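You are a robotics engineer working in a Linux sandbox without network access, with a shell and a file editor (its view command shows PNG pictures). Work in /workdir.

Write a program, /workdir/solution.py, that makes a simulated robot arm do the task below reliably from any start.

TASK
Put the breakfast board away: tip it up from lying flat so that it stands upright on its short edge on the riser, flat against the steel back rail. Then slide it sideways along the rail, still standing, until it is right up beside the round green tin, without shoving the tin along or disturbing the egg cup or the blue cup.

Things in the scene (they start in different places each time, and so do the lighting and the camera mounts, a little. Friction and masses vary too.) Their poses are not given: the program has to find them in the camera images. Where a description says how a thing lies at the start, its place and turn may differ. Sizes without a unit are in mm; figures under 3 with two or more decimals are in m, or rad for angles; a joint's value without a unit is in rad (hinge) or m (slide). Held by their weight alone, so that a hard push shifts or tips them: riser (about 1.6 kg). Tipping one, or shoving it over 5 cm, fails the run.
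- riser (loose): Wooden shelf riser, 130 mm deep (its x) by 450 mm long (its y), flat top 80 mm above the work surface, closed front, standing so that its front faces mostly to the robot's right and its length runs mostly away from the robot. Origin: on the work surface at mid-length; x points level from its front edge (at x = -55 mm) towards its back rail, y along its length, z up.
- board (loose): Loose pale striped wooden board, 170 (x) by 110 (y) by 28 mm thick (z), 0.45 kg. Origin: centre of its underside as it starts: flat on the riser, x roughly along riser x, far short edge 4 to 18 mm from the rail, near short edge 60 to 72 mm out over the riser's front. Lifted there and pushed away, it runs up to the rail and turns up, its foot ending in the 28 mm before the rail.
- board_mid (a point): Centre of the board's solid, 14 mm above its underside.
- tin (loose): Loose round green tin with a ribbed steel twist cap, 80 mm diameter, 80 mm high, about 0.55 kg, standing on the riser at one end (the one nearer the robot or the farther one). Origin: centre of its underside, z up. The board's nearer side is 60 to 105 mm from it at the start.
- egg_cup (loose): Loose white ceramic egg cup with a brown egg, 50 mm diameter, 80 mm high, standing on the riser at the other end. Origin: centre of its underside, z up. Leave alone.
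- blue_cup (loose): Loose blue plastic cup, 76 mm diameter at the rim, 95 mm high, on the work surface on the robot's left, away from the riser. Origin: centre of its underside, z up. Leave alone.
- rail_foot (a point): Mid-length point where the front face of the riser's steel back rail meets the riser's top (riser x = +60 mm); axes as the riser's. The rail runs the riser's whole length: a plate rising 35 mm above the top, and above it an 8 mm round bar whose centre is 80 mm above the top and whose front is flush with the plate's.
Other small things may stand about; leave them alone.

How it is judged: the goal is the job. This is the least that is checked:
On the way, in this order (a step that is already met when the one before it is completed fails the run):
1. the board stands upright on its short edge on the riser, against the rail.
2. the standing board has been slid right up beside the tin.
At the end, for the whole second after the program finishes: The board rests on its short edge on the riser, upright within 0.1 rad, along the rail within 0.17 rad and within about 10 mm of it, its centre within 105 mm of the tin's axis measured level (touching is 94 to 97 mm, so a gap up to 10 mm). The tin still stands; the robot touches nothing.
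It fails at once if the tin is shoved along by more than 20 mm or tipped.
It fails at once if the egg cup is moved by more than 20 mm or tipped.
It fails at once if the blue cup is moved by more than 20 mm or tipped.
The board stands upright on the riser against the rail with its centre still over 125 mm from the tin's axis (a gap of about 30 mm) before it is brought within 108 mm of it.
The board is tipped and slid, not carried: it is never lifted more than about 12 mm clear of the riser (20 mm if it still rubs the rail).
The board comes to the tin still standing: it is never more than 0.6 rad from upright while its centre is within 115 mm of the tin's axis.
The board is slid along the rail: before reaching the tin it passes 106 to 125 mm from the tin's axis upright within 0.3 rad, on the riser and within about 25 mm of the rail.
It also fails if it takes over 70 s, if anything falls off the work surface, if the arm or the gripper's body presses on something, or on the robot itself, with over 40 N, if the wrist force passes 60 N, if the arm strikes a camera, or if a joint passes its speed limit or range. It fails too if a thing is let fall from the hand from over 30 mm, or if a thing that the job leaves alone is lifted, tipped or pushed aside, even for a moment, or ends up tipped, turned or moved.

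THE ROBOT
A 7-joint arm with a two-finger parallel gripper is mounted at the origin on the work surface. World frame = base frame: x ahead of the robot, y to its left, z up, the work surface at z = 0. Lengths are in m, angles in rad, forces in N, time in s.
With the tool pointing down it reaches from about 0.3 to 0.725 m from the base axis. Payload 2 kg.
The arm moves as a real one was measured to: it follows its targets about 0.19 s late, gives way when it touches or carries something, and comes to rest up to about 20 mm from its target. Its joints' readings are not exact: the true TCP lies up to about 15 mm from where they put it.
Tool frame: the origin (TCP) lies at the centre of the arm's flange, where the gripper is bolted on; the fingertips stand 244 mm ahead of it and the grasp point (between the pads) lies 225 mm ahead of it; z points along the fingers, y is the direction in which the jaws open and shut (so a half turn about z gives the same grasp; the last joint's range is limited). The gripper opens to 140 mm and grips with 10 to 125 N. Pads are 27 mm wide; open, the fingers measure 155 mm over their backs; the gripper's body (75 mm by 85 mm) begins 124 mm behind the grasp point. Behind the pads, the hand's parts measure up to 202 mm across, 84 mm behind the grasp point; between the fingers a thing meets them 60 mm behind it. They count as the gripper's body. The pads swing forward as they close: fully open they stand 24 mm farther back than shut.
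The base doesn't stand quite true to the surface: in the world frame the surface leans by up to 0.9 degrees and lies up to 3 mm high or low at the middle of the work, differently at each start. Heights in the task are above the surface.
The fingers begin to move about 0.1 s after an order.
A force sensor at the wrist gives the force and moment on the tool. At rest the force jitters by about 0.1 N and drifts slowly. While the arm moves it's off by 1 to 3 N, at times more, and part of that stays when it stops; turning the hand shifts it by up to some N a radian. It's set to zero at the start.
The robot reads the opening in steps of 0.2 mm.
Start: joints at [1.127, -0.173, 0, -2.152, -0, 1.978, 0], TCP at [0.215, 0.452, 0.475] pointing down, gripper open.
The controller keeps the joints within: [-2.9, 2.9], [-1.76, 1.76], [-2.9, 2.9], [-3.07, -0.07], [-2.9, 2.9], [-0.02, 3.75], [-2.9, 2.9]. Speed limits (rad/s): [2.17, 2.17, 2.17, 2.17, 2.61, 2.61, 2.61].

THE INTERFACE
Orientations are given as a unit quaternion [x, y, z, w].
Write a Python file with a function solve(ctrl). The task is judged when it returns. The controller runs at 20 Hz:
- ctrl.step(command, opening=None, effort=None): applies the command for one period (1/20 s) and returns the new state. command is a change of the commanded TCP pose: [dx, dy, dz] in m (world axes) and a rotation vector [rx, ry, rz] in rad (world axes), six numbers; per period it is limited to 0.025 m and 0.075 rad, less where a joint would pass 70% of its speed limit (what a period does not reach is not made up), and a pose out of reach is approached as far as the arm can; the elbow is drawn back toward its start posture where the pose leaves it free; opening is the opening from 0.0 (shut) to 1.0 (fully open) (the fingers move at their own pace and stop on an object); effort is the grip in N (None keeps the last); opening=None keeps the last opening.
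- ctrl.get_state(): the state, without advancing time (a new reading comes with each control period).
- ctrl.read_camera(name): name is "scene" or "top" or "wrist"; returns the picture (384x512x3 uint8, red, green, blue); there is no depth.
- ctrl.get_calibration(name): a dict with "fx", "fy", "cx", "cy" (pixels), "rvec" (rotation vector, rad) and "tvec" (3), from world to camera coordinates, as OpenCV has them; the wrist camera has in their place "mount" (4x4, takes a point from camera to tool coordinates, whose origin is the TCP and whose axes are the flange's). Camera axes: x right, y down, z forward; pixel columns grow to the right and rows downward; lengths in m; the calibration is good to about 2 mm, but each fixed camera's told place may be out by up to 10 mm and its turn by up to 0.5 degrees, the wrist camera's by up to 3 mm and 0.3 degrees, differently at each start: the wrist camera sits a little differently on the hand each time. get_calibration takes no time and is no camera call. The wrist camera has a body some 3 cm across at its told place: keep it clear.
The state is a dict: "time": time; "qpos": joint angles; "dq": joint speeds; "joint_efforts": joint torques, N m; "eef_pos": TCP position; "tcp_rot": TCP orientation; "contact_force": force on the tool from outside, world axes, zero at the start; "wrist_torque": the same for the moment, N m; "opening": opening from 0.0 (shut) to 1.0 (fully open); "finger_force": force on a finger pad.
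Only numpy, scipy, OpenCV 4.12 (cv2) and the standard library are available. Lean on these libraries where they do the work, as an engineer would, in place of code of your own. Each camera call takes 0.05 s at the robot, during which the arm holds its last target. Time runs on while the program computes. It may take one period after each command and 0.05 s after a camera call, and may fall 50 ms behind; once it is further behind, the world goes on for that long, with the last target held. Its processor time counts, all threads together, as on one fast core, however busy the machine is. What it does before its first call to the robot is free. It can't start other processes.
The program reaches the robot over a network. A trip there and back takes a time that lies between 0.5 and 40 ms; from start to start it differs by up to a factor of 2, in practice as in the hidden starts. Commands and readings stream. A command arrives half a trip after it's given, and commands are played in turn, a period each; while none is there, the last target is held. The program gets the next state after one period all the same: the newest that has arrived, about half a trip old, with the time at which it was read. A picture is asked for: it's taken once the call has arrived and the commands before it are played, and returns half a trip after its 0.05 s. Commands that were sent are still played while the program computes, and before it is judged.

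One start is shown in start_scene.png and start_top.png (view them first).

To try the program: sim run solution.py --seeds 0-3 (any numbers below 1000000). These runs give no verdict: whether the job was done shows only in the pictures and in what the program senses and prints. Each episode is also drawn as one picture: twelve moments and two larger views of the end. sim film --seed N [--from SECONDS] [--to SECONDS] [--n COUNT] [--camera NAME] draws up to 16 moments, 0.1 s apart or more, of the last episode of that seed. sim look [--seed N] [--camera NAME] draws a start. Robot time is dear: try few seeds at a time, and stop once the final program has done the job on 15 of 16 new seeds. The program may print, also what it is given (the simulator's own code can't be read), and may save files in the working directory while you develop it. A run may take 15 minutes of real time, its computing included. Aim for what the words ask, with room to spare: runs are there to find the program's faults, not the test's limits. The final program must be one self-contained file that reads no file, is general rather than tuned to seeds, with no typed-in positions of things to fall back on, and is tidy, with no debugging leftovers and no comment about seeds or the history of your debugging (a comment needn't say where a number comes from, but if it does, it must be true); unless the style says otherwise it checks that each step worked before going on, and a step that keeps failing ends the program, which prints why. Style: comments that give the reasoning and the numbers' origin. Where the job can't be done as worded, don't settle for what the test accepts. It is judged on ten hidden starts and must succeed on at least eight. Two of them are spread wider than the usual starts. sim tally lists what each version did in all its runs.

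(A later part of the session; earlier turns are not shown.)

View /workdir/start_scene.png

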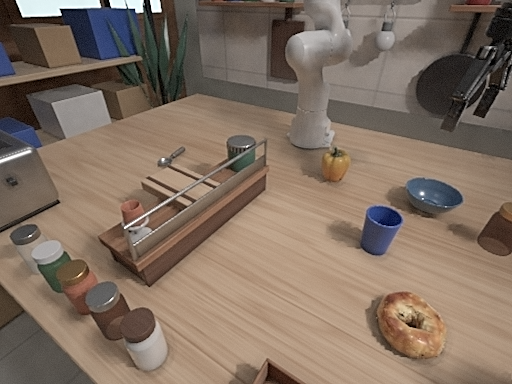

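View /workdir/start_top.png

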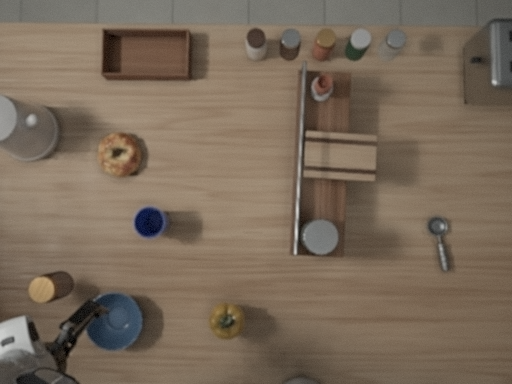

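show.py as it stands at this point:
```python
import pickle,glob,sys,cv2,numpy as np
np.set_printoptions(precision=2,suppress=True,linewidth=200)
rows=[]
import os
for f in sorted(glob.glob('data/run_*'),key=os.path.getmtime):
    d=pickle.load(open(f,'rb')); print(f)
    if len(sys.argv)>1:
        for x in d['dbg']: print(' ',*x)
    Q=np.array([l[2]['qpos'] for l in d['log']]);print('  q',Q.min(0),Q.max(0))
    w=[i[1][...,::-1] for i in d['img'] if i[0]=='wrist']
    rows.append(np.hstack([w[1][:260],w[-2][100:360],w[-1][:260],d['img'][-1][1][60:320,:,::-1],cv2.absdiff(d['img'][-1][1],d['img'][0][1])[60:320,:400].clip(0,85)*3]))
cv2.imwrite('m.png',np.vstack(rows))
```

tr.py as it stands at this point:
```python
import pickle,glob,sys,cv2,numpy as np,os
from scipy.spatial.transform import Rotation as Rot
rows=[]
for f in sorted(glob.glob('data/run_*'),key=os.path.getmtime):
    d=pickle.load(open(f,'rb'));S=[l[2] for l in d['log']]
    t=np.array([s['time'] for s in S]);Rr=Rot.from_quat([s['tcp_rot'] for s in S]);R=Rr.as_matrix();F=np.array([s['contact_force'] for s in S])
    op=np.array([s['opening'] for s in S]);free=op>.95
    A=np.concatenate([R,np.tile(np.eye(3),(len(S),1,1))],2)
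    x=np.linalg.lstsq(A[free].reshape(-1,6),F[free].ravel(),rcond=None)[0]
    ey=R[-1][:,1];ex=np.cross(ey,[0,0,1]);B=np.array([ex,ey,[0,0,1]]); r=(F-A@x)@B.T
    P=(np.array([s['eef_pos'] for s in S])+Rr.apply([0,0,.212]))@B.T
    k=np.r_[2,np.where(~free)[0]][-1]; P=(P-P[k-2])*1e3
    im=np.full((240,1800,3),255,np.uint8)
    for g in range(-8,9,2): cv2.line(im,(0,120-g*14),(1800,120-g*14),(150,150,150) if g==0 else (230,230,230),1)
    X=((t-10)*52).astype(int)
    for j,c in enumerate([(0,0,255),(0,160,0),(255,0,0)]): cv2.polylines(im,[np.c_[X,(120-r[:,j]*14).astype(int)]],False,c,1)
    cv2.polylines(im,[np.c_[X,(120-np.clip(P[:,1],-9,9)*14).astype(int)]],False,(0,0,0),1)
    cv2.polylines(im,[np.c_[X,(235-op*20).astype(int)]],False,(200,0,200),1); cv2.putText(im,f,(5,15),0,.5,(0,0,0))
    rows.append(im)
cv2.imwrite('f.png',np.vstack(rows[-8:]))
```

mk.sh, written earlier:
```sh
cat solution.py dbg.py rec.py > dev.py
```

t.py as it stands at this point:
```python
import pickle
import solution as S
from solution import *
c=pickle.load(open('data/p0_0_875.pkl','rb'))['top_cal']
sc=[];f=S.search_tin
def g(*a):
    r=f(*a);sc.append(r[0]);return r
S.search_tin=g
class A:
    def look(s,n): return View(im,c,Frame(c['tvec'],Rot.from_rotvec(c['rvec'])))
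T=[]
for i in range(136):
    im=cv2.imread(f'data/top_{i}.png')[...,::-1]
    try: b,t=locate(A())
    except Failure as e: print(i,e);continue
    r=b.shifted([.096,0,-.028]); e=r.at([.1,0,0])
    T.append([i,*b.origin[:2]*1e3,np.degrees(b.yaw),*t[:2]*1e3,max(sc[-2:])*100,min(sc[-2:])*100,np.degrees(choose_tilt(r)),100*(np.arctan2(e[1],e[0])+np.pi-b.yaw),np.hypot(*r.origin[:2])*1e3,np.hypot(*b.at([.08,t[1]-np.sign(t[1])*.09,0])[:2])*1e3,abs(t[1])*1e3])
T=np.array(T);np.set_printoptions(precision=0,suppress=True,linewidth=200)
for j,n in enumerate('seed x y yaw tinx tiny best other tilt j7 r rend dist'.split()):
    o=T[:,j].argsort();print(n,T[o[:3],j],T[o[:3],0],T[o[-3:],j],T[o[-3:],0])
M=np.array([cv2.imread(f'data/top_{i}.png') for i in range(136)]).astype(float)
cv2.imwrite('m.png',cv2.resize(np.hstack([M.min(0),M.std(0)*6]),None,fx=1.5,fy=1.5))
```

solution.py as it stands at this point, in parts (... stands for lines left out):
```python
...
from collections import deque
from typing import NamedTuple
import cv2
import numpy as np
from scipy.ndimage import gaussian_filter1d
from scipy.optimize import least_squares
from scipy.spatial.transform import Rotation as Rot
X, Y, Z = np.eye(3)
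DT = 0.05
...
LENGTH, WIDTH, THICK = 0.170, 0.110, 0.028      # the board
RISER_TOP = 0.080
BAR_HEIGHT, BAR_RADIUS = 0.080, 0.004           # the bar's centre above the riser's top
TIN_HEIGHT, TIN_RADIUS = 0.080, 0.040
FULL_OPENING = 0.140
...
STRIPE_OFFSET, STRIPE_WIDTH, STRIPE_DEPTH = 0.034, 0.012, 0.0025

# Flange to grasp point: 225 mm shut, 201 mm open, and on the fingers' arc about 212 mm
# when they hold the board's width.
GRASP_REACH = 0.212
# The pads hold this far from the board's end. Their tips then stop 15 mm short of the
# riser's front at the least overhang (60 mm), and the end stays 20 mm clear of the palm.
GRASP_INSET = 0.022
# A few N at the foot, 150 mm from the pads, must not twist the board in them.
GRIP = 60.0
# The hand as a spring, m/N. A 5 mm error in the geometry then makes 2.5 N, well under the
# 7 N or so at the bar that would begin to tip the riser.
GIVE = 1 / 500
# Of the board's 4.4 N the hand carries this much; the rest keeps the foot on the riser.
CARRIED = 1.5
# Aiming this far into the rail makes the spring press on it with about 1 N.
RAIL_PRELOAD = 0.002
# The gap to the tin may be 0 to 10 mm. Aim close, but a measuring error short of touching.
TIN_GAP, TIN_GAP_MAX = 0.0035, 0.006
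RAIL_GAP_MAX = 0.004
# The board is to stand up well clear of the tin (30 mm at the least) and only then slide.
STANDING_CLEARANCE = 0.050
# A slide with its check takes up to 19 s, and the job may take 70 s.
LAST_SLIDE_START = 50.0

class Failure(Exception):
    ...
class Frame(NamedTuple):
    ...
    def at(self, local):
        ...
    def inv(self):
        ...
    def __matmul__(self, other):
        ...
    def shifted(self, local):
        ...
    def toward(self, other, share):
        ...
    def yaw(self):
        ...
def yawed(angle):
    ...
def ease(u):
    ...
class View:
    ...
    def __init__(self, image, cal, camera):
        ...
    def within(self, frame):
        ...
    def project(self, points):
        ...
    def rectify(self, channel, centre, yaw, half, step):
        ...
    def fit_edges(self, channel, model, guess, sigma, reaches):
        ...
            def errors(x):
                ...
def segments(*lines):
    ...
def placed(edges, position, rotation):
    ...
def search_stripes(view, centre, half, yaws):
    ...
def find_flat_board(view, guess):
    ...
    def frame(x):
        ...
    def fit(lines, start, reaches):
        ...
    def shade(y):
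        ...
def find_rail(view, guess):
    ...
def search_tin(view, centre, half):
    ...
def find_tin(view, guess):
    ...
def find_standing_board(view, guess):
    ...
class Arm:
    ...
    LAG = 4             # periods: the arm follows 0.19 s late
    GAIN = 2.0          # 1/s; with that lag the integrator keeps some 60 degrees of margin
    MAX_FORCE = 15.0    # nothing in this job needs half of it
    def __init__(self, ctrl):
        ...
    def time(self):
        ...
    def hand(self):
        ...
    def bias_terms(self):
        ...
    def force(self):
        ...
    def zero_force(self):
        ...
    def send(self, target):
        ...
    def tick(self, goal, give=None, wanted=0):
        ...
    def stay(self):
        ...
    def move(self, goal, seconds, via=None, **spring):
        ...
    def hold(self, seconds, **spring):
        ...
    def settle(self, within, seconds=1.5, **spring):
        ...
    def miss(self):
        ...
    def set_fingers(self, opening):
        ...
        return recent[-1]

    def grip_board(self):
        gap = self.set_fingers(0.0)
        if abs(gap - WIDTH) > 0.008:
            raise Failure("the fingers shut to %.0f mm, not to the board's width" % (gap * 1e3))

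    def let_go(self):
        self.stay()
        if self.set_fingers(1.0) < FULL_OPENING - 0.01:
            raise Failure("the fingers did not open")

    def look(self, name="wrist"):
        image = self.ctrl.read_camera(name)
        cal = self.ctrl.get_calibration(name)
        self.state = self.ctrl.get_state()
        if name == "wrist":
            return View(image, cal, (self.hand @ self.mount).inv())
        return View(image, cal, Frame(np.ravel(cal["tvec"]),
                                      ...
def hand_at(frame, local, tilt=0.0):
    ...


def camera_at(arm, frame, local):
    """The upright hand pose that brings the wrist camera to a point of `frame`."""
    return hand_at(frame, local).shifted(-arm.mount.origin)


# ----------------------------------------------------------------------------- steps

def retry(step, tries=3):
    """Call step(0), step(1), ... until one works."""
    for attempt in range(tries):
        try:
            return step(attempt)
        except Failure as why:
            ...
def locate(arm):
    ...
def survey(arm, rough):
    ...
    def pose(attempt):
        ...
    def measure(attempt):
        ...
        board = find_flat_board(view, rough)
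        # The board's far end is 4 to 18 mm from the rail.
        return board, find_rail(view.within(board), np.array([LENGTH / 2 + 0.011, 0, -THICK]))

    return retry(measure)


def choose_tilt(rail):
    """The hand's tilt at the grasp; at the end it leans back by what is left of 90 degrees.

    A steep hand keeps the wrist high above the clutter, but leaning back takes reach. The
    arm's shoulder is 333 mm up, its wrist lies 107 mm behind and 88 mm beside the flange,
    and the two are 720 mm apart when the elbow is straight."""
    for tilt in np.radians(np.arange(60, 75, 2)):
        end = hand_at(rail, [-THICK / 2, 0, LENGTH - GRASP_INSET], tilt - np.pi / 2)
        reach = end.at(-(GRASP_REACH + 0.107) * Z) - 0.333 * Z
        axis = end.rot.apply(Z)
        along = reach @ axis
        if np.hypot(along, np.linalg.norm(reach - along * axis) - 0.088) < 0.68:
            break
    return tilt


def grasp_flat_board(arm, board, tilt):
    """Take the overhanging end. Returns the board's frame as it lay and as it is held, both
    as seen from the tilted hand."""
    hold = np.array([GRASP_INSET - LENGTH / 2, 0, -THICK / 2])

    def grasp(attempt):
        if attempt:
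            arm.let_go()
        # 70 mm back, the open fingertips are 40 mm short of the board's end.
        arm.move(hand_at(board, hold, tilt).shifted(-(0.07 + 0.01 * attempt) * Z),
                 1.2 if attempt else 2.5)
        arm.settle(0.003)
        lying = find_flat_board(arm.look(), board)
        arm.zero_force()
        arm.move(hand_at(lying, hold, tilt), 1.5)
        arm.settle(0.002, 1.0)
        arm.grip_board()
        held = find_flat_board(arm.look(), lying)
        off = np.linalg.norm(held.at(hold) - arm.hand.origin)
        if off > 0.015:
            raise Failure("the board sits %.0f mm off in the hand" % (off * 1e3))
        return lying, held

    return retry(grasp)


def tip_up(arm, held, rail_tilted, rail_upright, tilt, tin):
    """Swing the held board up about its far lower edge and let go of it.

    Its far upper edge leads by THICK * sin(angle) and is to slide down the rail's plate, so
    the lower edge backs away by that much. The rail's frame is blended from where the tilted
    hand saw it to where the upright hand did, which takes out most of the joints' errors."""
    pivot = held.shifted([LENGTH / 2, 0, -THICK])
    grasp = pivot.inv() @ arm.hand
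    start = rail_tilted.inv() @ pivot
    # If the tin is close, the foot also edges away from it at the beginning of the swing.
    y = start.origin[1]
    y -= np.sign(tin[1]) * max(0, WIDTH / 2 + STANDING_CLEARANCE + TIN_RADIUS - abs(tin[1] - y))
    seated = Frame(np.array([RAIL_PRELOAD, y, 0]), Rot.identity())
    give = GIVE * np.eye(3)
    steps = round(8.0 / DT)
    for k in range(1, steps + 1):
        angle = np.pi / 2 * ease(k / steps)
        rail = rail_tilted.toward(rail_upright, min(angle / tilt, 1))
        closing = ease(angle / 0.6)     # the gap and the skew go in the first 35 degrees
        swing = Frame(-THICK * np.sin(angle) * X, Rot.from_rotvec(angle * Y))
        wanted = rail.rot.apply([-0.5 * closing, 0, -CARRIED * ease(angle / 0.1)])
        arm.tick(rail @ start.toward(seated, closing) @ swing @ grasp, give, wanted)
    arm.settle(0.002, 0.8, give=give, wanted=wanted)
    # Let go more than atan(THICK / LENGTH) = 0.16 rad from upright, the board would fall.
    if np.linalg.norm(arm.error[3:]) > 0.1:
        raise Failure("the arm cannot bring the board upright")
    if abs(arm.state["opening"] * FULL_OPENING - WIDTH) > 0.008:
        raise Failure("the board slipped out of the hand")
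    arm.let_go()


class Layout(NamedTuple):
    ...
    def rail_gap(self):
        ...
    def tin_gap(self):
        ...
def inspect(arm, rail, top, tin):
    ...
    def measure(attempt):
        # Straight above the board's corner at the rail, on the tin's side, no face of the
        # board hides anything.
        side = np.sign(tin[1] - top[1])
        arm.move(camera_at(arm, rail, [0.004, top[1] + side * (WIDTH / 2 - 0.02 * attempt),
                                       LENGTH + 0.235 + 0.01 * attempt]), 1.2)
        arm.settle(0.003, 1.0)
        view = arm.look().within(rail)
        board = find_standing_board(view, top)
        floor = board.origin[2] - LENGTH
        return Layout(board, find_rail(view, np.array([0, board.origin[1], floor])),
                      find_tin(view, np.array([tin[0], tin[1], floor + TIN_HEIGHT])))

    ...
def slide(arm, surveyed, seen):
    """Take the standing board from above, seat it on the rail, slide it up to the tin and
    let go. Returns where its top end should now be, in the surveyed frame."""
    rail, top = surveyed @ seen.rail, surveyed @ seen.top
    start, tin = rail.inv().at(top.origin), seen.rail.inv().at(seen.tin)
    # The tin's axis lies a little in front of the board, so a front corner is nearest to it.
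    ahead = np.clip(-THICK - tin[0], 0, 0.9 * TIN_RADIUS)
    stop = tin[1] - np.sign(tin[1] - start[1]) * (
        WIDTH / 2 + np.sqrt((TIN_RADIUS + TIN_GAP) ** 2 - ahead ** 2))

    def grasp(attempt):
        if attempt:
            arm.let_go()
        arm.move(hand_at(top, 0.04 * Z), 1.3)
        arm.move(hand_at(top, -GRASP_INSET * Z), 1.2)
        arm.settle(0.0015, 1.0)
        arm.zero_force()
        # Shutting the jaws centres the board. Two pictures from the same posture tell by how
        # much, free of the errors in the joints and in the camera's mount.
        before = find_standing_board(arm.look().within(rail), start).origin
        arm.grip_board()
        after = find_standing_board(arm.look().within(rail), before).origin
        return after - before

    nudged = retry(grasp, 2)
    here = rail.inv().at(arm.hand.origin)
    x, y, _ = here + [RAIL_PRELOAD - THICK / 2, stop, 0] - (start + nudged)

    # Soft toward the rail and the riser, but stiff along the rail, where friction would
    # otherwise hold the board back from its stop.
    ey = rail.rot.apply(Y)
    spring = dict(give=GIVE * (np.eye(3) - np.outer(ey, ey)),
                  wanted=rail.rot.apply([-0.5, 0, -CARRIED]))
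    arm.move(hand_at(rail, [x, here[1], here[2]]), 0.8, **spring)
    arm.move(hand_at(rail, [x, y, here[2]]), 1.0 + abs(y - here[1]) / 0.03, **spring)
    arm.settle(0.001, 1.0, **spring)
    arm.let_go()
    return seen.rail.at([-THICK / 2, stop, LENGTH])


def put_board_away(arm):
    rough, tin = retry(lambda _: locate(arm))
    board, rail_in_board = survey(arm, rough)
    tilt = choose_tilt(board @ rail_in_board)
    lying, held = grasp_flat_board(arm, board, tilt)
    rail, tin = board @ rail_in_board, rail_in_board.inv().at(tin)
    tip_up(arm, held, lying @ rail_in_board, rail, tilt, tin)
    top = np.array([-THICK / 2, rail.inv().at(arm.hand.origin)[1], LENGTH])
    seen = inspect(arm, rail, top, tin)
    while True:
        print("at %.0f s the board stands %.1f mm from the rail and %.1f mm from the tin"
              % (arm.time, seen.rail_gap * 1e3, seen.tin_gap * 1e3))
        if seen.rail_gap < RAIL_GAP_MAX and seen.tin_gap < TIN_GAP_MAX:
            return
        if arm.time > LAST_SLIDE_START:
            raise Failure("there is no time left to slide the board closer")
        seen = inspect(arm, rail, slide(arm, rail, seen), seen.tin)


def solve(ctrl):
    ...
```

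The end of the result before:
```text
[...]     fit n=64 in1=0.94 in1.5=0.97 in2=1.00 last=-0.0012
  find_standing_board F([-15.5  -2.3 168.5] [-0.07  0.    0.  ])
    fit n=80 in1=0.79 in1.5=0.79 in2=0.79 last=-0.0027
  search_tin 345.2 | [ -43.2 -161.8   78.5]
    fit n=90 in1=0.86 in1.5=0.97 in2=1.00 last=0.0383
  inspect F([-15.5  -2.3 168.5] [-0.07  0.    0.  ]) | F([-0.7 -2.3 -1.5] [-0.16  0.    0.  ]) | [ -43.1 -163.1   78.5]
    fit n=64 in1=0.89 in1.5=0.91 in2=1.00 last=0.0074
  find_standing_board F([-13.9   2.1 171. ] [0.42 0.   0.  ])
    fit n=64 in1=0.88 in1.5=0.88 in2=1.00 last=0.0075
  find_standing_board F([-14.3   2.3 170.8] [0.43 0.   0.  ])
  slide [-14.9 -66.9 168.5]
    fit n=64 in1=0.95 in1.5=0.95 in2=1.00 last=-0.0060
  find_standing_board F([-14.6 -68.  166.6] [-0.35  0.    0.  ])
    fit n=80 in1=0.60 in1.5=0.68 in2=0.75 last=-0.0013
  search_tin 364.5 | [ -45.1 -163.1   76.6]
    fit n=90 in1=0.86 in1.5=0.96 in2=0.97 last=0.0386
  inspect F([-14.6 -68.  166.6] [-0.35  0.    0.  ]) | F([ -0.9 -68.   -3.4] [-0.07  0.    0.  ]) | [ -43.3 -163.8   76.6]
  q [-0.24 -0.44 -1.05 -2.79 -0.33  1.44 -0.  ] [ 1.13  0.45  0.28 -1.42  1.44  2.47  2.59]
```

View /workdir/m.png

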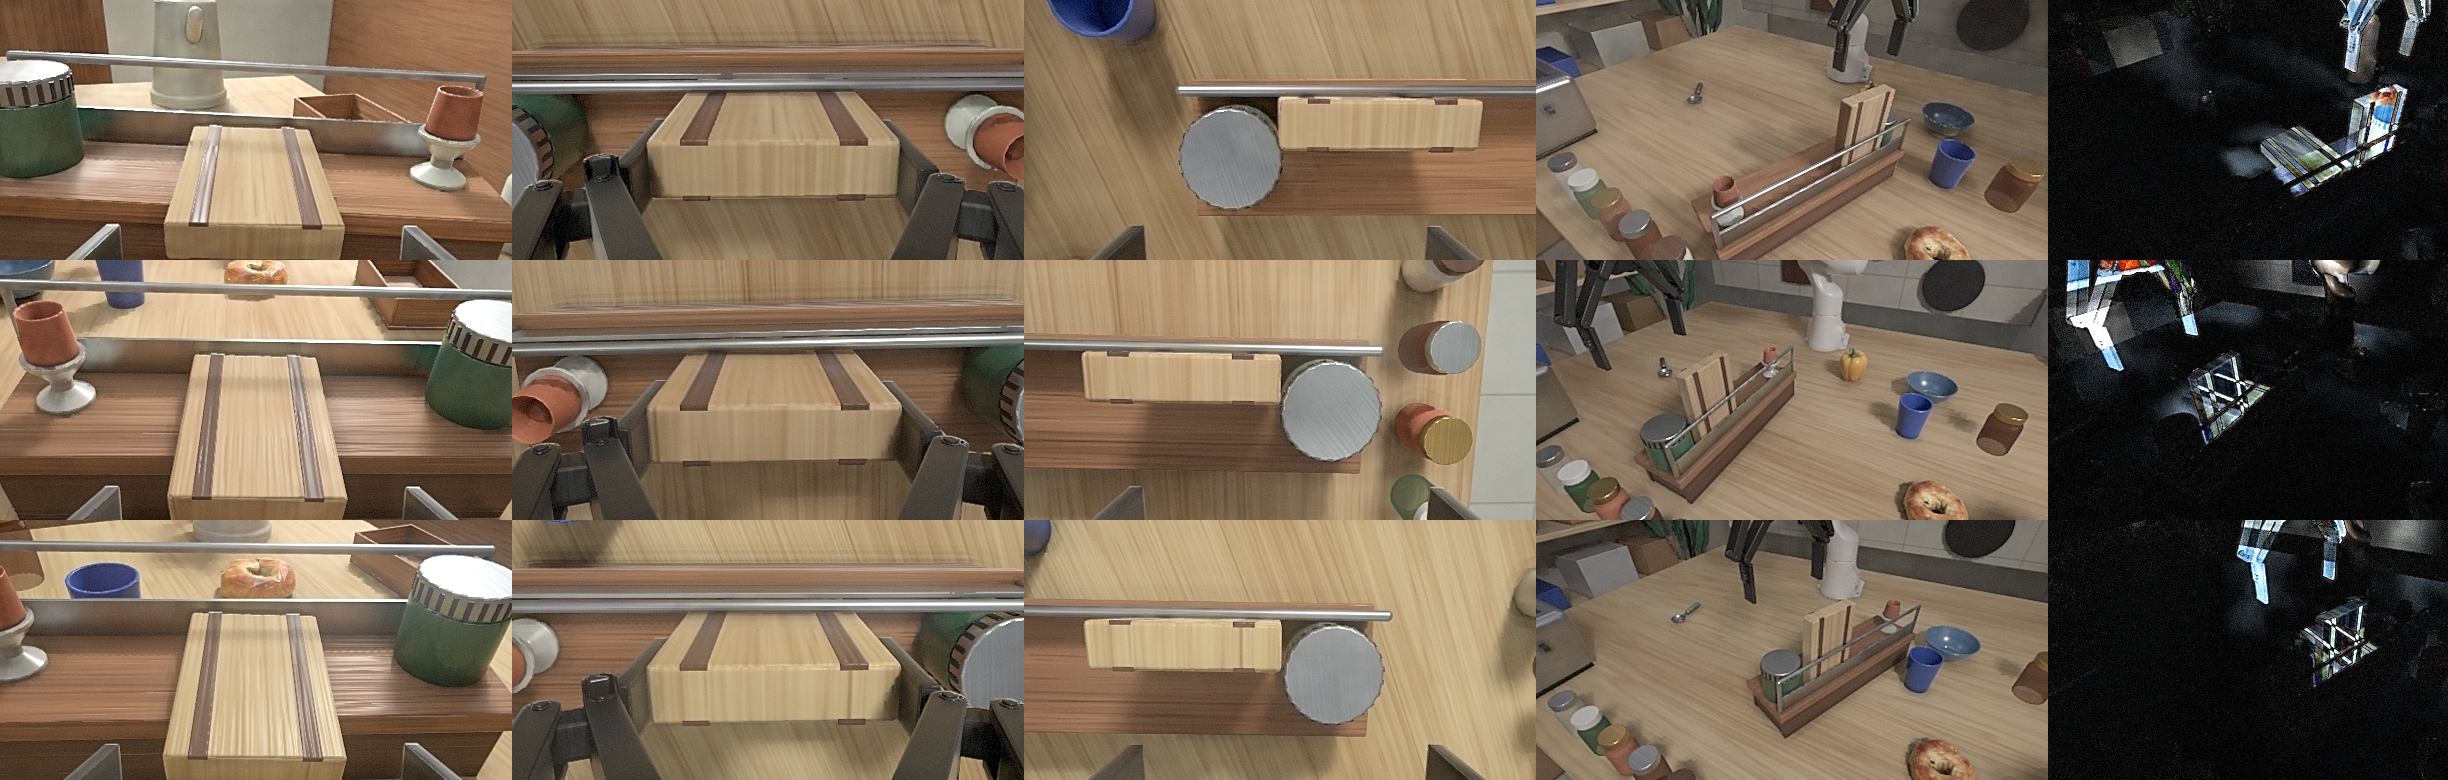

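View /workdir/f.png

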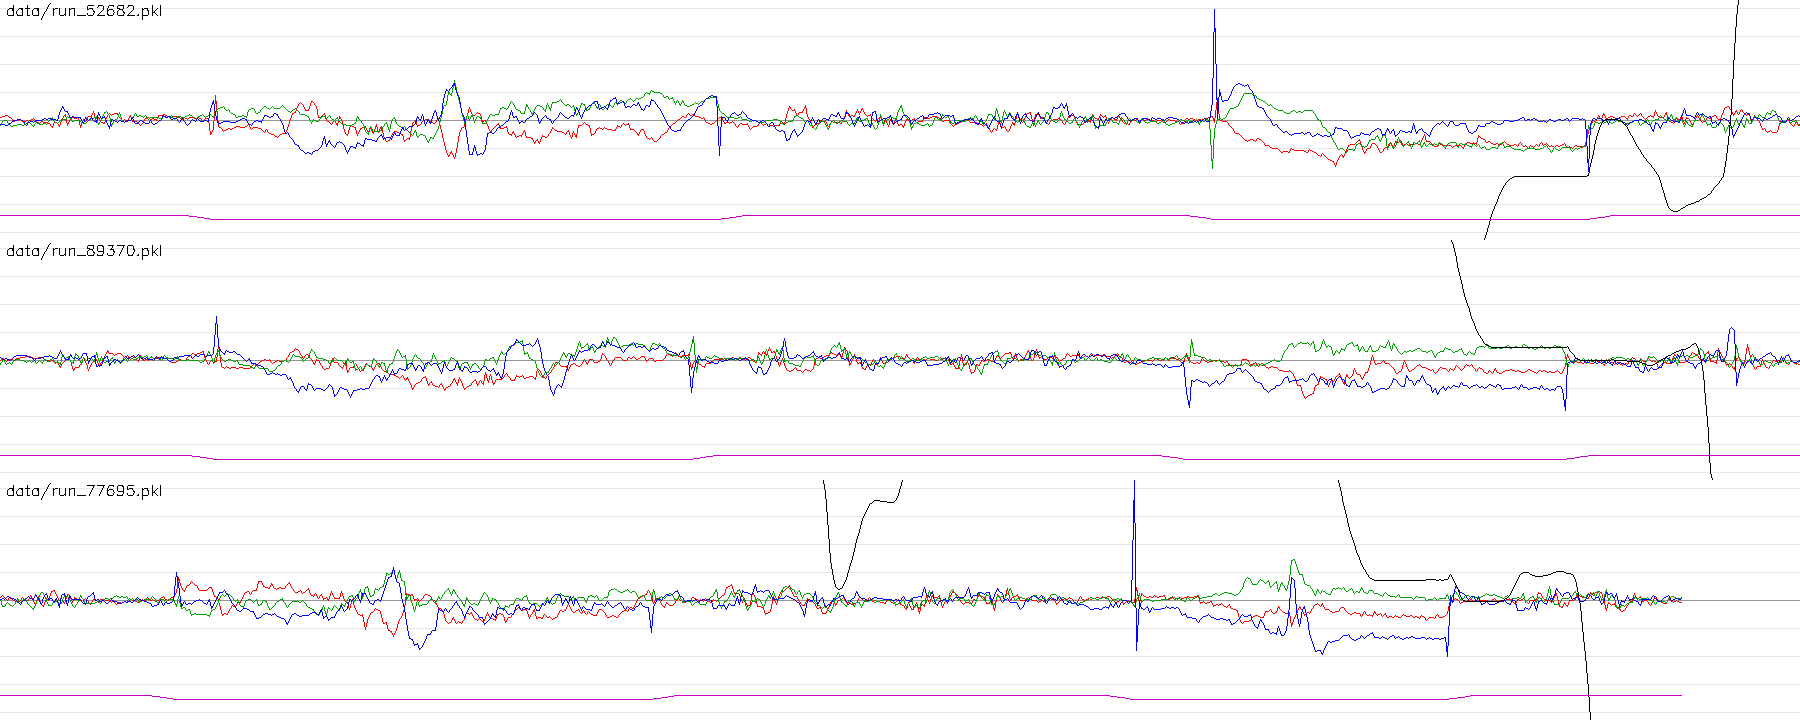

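```bash
cd /workdir; python3 - <<'E'
s=open('solution.py').read()
def rep(a,b,n=1):
    global s
    assert s.count(a)==n,(a,s.count(a))
    s=s.replace(a,b)
rep('''    def let_go(self):
        self.stay()
''','''    def let_go(self):
        """Shed the load first, or the arm would spring and take the board along."""
        self.stay()
        if self.opening < 1:
            self.hold(0.8, give=GIVE * np.eye(3))
            self.stay()
''')
rep("arm.settle(0.002, 0.8, give=give, wanted=wanted)","arm.settle(0.002, 0.4, give=give, wanted=wanted)")
rep("arm.settle(0.001, 1.0, **spring)","arm.settle(0.001, 0.6, **spring)")
a=s.index('def choose_tilt');b=s.index('def grasp_flat_board')
s=s[:a]+'''def choose_tilt(rail):
    """The hand's tilt at the grasp; at the end it leans back by what is left of 90 degrees.

    A steep hand keeps the wrist high above the clutter, but leaning back takes reach."""
    for tilt in np.radians(np.arange(60, 75, 2)):
        if within_reach(hand_at(rail, [-THICK / 2, 0, LENGTH - GRASP_INSET], tilt - np.pi / 2)):
            break
    return tilt


'''+s[b:]
rep('''# ----------------------------------------------------------------------------- steps
''','''def within_reach(hand):
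    """Whether the elbow stays well bent.

    The arm has a Franka's build: shoulder 333 mm up, wrist 107 mm behind and 88 mm beside the
    flange, and the two 720 mm apart with the elbow straight."""
    reach = hand.at(-(GRASP_REACH + 0.107) * Z) - 0.333 * Z
    axis = hand.rot.apply(Z)
    along = reach @ axis
    return np.hypot(along, np.linalg.norm(reach - along * axis) - 0.088) < 0.68


# ----------------------------------------------------------------------------- steps
''')
rep('''        # board hides anything.
        side = np.sign(tin[1] - top[1])
        arm.move(camera_at(arm, rail, [0.004, top[1] + side * (WIDTH / 2 - 0.02 * attempt),
                                       LENGTH + 0.235 + 0.01 * attempt]), 1.2)
''','''        # board hides anything. If that is too far out, stay nearer the board's middle.
        side = np.sign(tin[1] - top[1])
        for offset in np.linspace(WIDTH / 2 - 0.02 * attempt, -0.01, 8):
            pose = camera_at(arm, rail, [0.004, top[1] + side * offset,
                                         LENGTH + 0.235 + 0.01 * attempt])
            if within_reach(pose) or side * rail.rot.apply(Y) @ pose.origin < 0:
                break
        arm.move(pose, 1.2)
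''')
rep('''            if within_reach(pose) or side * rail.rot.apply(Y) @ pose.origin < 0:
''','''            if within_reach(pose) or not outward:
''')
rep('''        side = np.sign(tin[1] - top[1])
''','''        side = np.sign(tin[1] - top[1])
        outward = side * rail.rot.apply(Y) @ rail.origin > 0
''')
open('solution.py','w').write(s)
E
mv data/run_* old/; sh mk.sh; for s in 118 82 22; do sim run dev.py --seeds $s; done; python3 show.py; python3 tr.py
```

View /workdir/m.png

View /workdir/f.png

```text
seed 118: ran (47.74 s, 0.31 s of it while the program computed)
  peaks (forces smoothed over 0.04 s; joint_speed as a share of its limit): {'wrist_N': 5.56, 'joint_speed': 0.54}
  printed:
    at 29 s the board stands 1.6 mm from the rail and 98.6 mm from the tin
    at 46 s the board stands 0.9 mm from the rail and 1.3 mm from the tin
    done
    saved 52682
seed 118 drawn, picture: /workdir/pics/film_18_118.png
1 run
seed 82: ran (47.46 s, 0.33 s of it while the program computed)
  peaks (forces smoothed over 0.04 s; joint_speed as a share of its limit): {'wrist_N': 3.86, 'joint_speed': 0.3}
  printed:
    at 29 s the board stands 5.3 mm from the rail and 102.2 mm from the tin
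    at 46 s the board stands -0.3 mm from the rail and 2.7 mm from the tin
    done
    saved 89370
seed 82 drawn, picture: /workdir/pics/film_19_82.png
1 run
seed 22: ran (46.25 s, 0.33 s of it while the program computed)
  peaks (forces smoothed over 0.04 s; joint_speed as a share of its limit): {'wrist_N': 4.7, 'joint_speed': 0.5}
  printed:
    at 29 s the board stands 2.8 mm from the rail and 60.2 mm from the tin
    at 45 s the board stands 0.5 mm from the rail and 1.0 mm from the tin
    done
    saved 22816
seed 22 drawn, picture: /workdir/pics/film_20_22.png
1 run
data/run_52682.pkl
  q [-0.66 -0.17 -0.23 -2.21 -0.2   1.48 -0.  ] [ 1.13  0.72  0.36 -0.94  1.33  2.34  2.42]
data/run_89370.pkl
  q [-0.88 -0.37 -0.27 -2.34 -0.54  1.39 -0.  ] [ 1.13  0.89  0.31 -1.17  0.76  2.03  2.06]
data/run_22816.pkl
  q [-1.   -0.44 -0.32 -2.4  -0.57  1.17 -0.  ] [ 1.13  1.26  0.33 -0.61  0.68  2.07  2.06]
```

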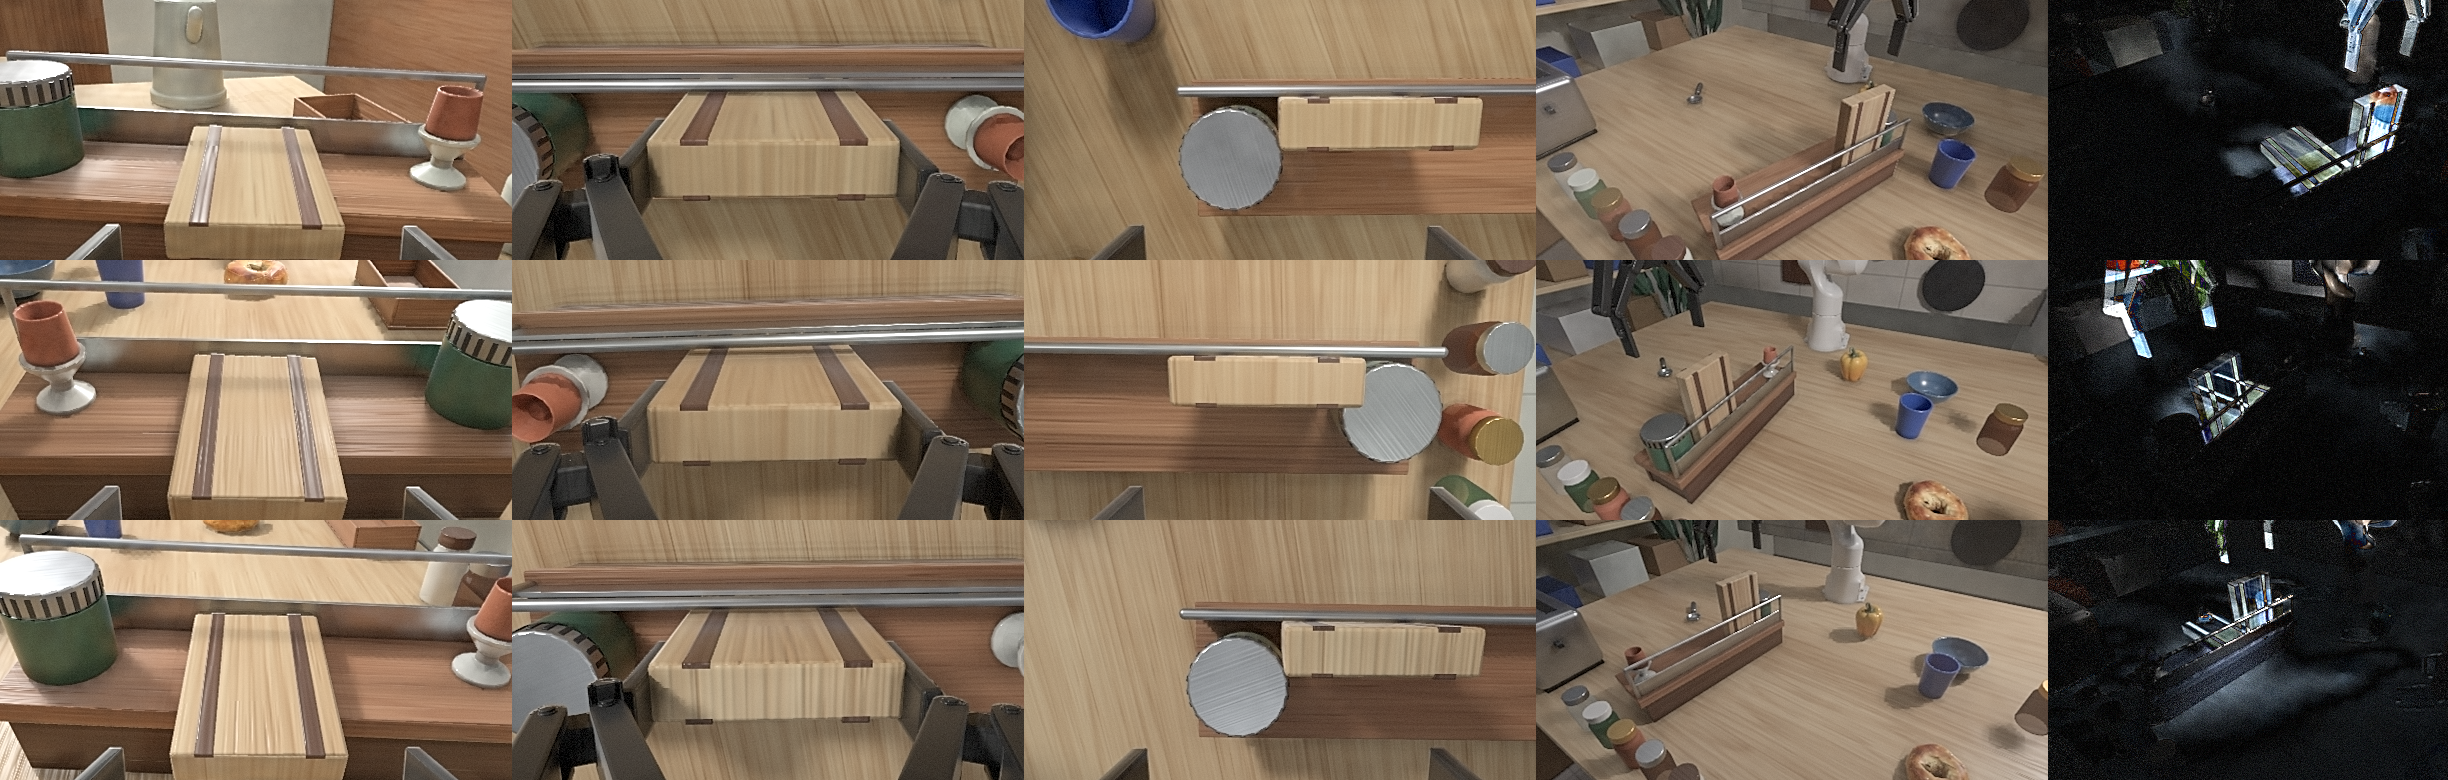

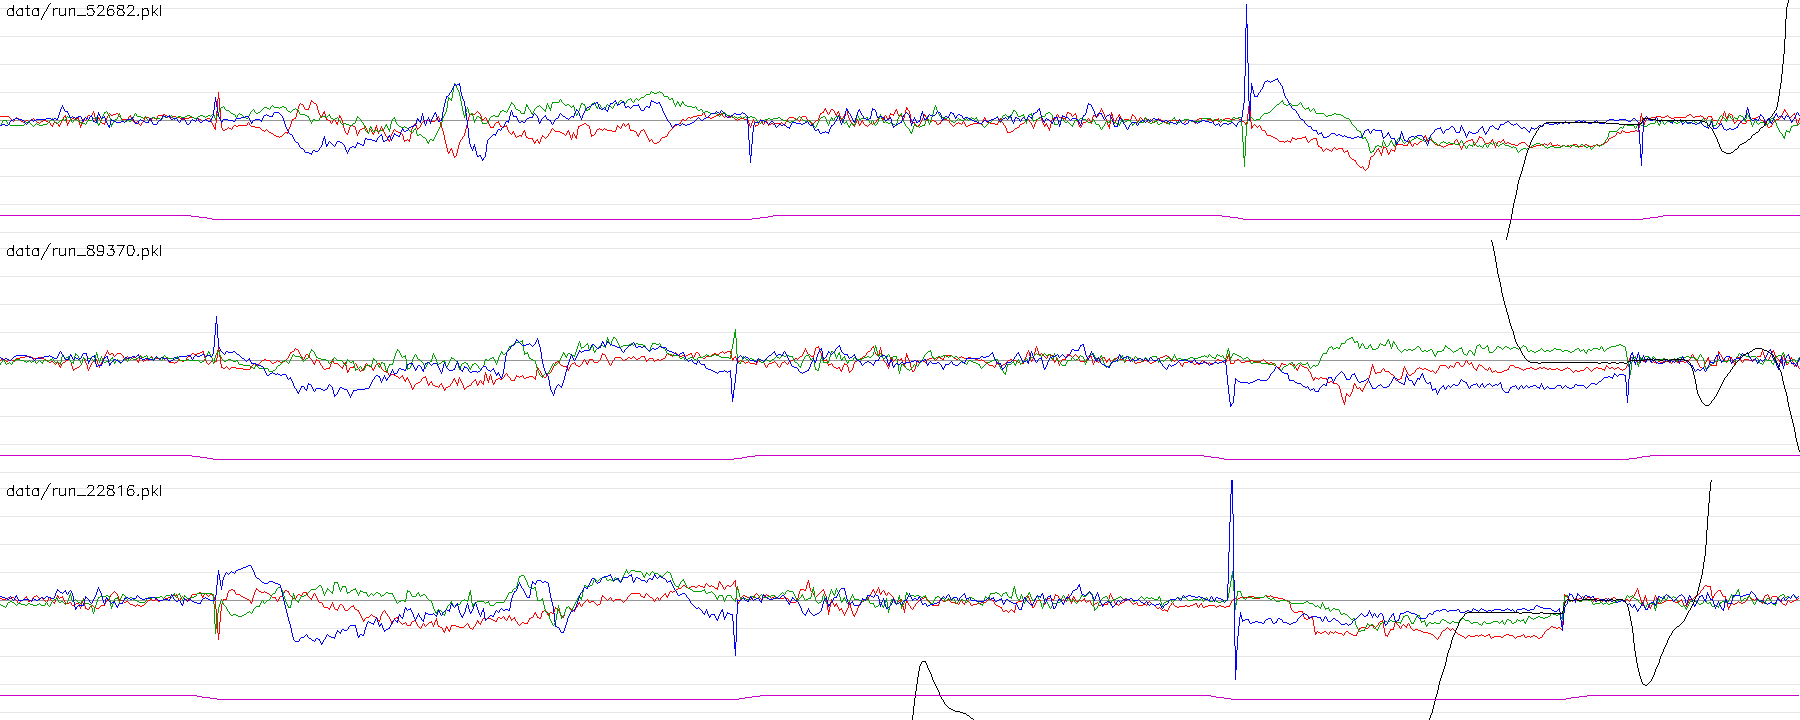

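```bash
cd /workdir; python3 - <<'E'
import pickle,glob,cv2,numpy as np
d=pickle.load(open('data/run_22816.pkl','rb'))
for x in d['dbg']:
    if x[0] in('inspect','survey','slide'):print(*x)
Q=np.array([l[2]['qpos'] for l in d['log']]);print('straightest at',d['log'][Q[:,3].argmax()][2]['time'])
a,b=d['img'][0][1],d['img'][-1][1]
cv2.imwrite('m.png',cv2.resize(np.hstack([a[140:290,110:320],b[140:290,110:320]])[...,::-1],None,fx=4,fy=4,interpolation=cv2.INTER_CUBIC))
g=[cv2.cvtColor(i,cv2.COLOR_RGB2GRAY) for i in(a,b)]
p=cv2.goodFeaturesToTrack(g[0],300,.01,6);q,s,e=cv2.calcOpticalFlowPyrLK(g[0],g[1],p,None,winSize=(11,11),maxLevel=0)
for u,v,k in zip(p[:,0],q[:,0],e[:,0]):
    if 130<u[0]<300 and 150<u[1]<280: print(u,(v-u).round(2),round(float(k),1))
s=open('solution.py').read()
def rep(a,b,n=1):
    global s
    assert s.count(a)==n,(a,s.count(a))
    s=s.replace(a,b)
a=s.index('def choose_tilt');b=s.index('def grasp_flat_board')
s=s[:a]+'''def choose_tilt(board, rail):
    """The hand's tilt at the grasp; at the end it leans back by what is left of 90 degrees.

    60 degrees keeps the wrist 250 mm above the clutter and the lean small. Another tilt is
    taken only if the approach or the end of the swing would overstretch the arm."""
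    def cost(degrees):
        tilt = np.radians(degrees)
        first = hand_at(board, FLAT_HOLD, tilt).shifted(-STANDOFF * Z)
        last = hand_at(rail, [-THICK / 2, 0, LENGTH - GRASP_INSET], tilt - np.pi / 2)
        return max(stretch(first), stretch(last), EASY_STRETCH), abs(degrees - 60)

    return np.radians(min(range(46, 75, 2), key=cost))


'''+s[b:]
rep('''def within_reach(hand):
    """Whether the elbow stays well bent.

    The arm has a Franka's build: shoulder 333 mm up, wrist 107 mm behind and 88 mm beside the
    flange, and the two 720 mm apart with the elbow straight."""''','''def stretch(hand):
    """Roughly how far the wrist is from the shoulder with the hand at this pose.

    The arm has a Franka's build: shoulder 333 mm up, wrist 107 mm behind and 88 mm beside the
    flange."""''')
rep("- 0.088) < 0.68","- 0.088)")
rep("if within_reach(pose) or","if stretch(pose) < EASY_STRETCH or")
rep("tilt = choose_tilt(board @","tilt = choose_tilt(board, board @")
rep('''    hold = np.array([GRASP_INSET - LENGTH / 2, 0, -THICK / 2])

''','')
rep('''        # 70 mm back, the open fingertips are 40 mm short of the board's end.
        arm.move(hand_at(board, hold, tilt).shifted(-(0.07 + 0.01 * attempt) * Z),''','''        arm.move(hand_at(board, FLAT_HOLD, tilt).shifted(-(STANDOFF + 0.01 * attempt) * Z),''')
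rep("hand_at(lying, hold,","hand_at(lying, FLAT_HOLD,");rep("held.at(hold)","held.at(FLAT_HOLD)")
rep("GRASP_INSET = 0.022\n","""GRASP_INSET = 0.022
FLAT_HOLD = np.array([GRASP_INSET - LENGTH / 2, 0, -THICK / 2])     # in the flat board's frame
# This far back from the grasp, the open fingertips are some 35 mm short of the board.
STANDOFF = 0.070
# Shoulder to wrist is 720 mm with the elbow straight; up to this the elbow is well bent.
EASY_STRETCH = 0.68
""")
rep("TIN_GAP, TIN_GAP_MAX = 0.0035, 0.006","TIN_GAP, TIN_GAP_MAX = 0.004, 0.0065")
open('solution.py','w').write(s)
E
sed -i 's/choose_tilt(r)/choose_tilt(b,r)/' t.py; python3 t.py 2>/dev/null | grep tilt
```

View /workdir/pics/film_20_22.png

```text
survey F([ 585.7 -180.9  115.3] [81.51  1.15 -1.1 ]) | F([ 96.1  -0.2 -28. ] [-2.63  0.    0.  ])
inspect F([-17.3   4.5 168.3] [-0.55  0.    0.  ]) | F([-0.9  4.5 -1.7] [-0.16  0.    0.  ]) | [-51.2 157.7  78.3]
slide [-14.7  65.5 168.3]
inspect F([-15.7  68.6 169.8] [0.15 0.   0.  ]) | F([-1.5 68.6 -0.2] [-0.08  0.    0.  ]) | [-51.8 158.2  79.8]
straightest at 8.8083
[153. 155.] [-0.02  0.24] 17.2
[235. 153.] [-0.19  0.02] 13.7
[218. 162.] [-0.59 -0.14] 40.7
[160. 173.] [-10.4    4.81] 26.9
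[138. 163.] [27.24 11.88] 30.9
[174. 185.] [ 2.51 -1.84] 30.4
[203. 155.] [11.23 -4.63] 42.8
[170. 171.] [0.32 0.02] 30.7
[201. 169.] [-3.07  1.26] 28.7
[212. 165.] [16.89 -9.46] 30.2
[246. 167.] [ 0.07 -0.02] 5.9
[187. 162.] [-7.77  3.86] 28.9
[245. 182.] [ 0.04 -0.02] 4.4
[246. 158.] [ 0.   -0.25] 5.5
[162. 190.] [-2.38  1.07] 22.1
[151. 176.] [13.4  -6.64] 30.1
[147. 181.] [10.22 -4.88] 24.2
[226. 159.] [-0.42  0.08] 27.3
[180. 165.] [-3.65  1.85] 45.0
[294. 176.] [-0.63  0.24] 5.3
[138. 204.] [-0.63  0.18] 14.6
[205. 190.] [-20.34  11.83] 17.9
[155. 195.] [18.92 -9.89] 18.5
[192. 173.] [-5.69  2.6 ] 29.4
[186. 179.] [-25.96  13.5 ] 22.0
[158. 179.] [ 21.8  -10.43] 22.6
tilt [46. 46. 48.] [ 22.  60. 114.] [72. 74. 74.] [ 84. 118.  18.]
```

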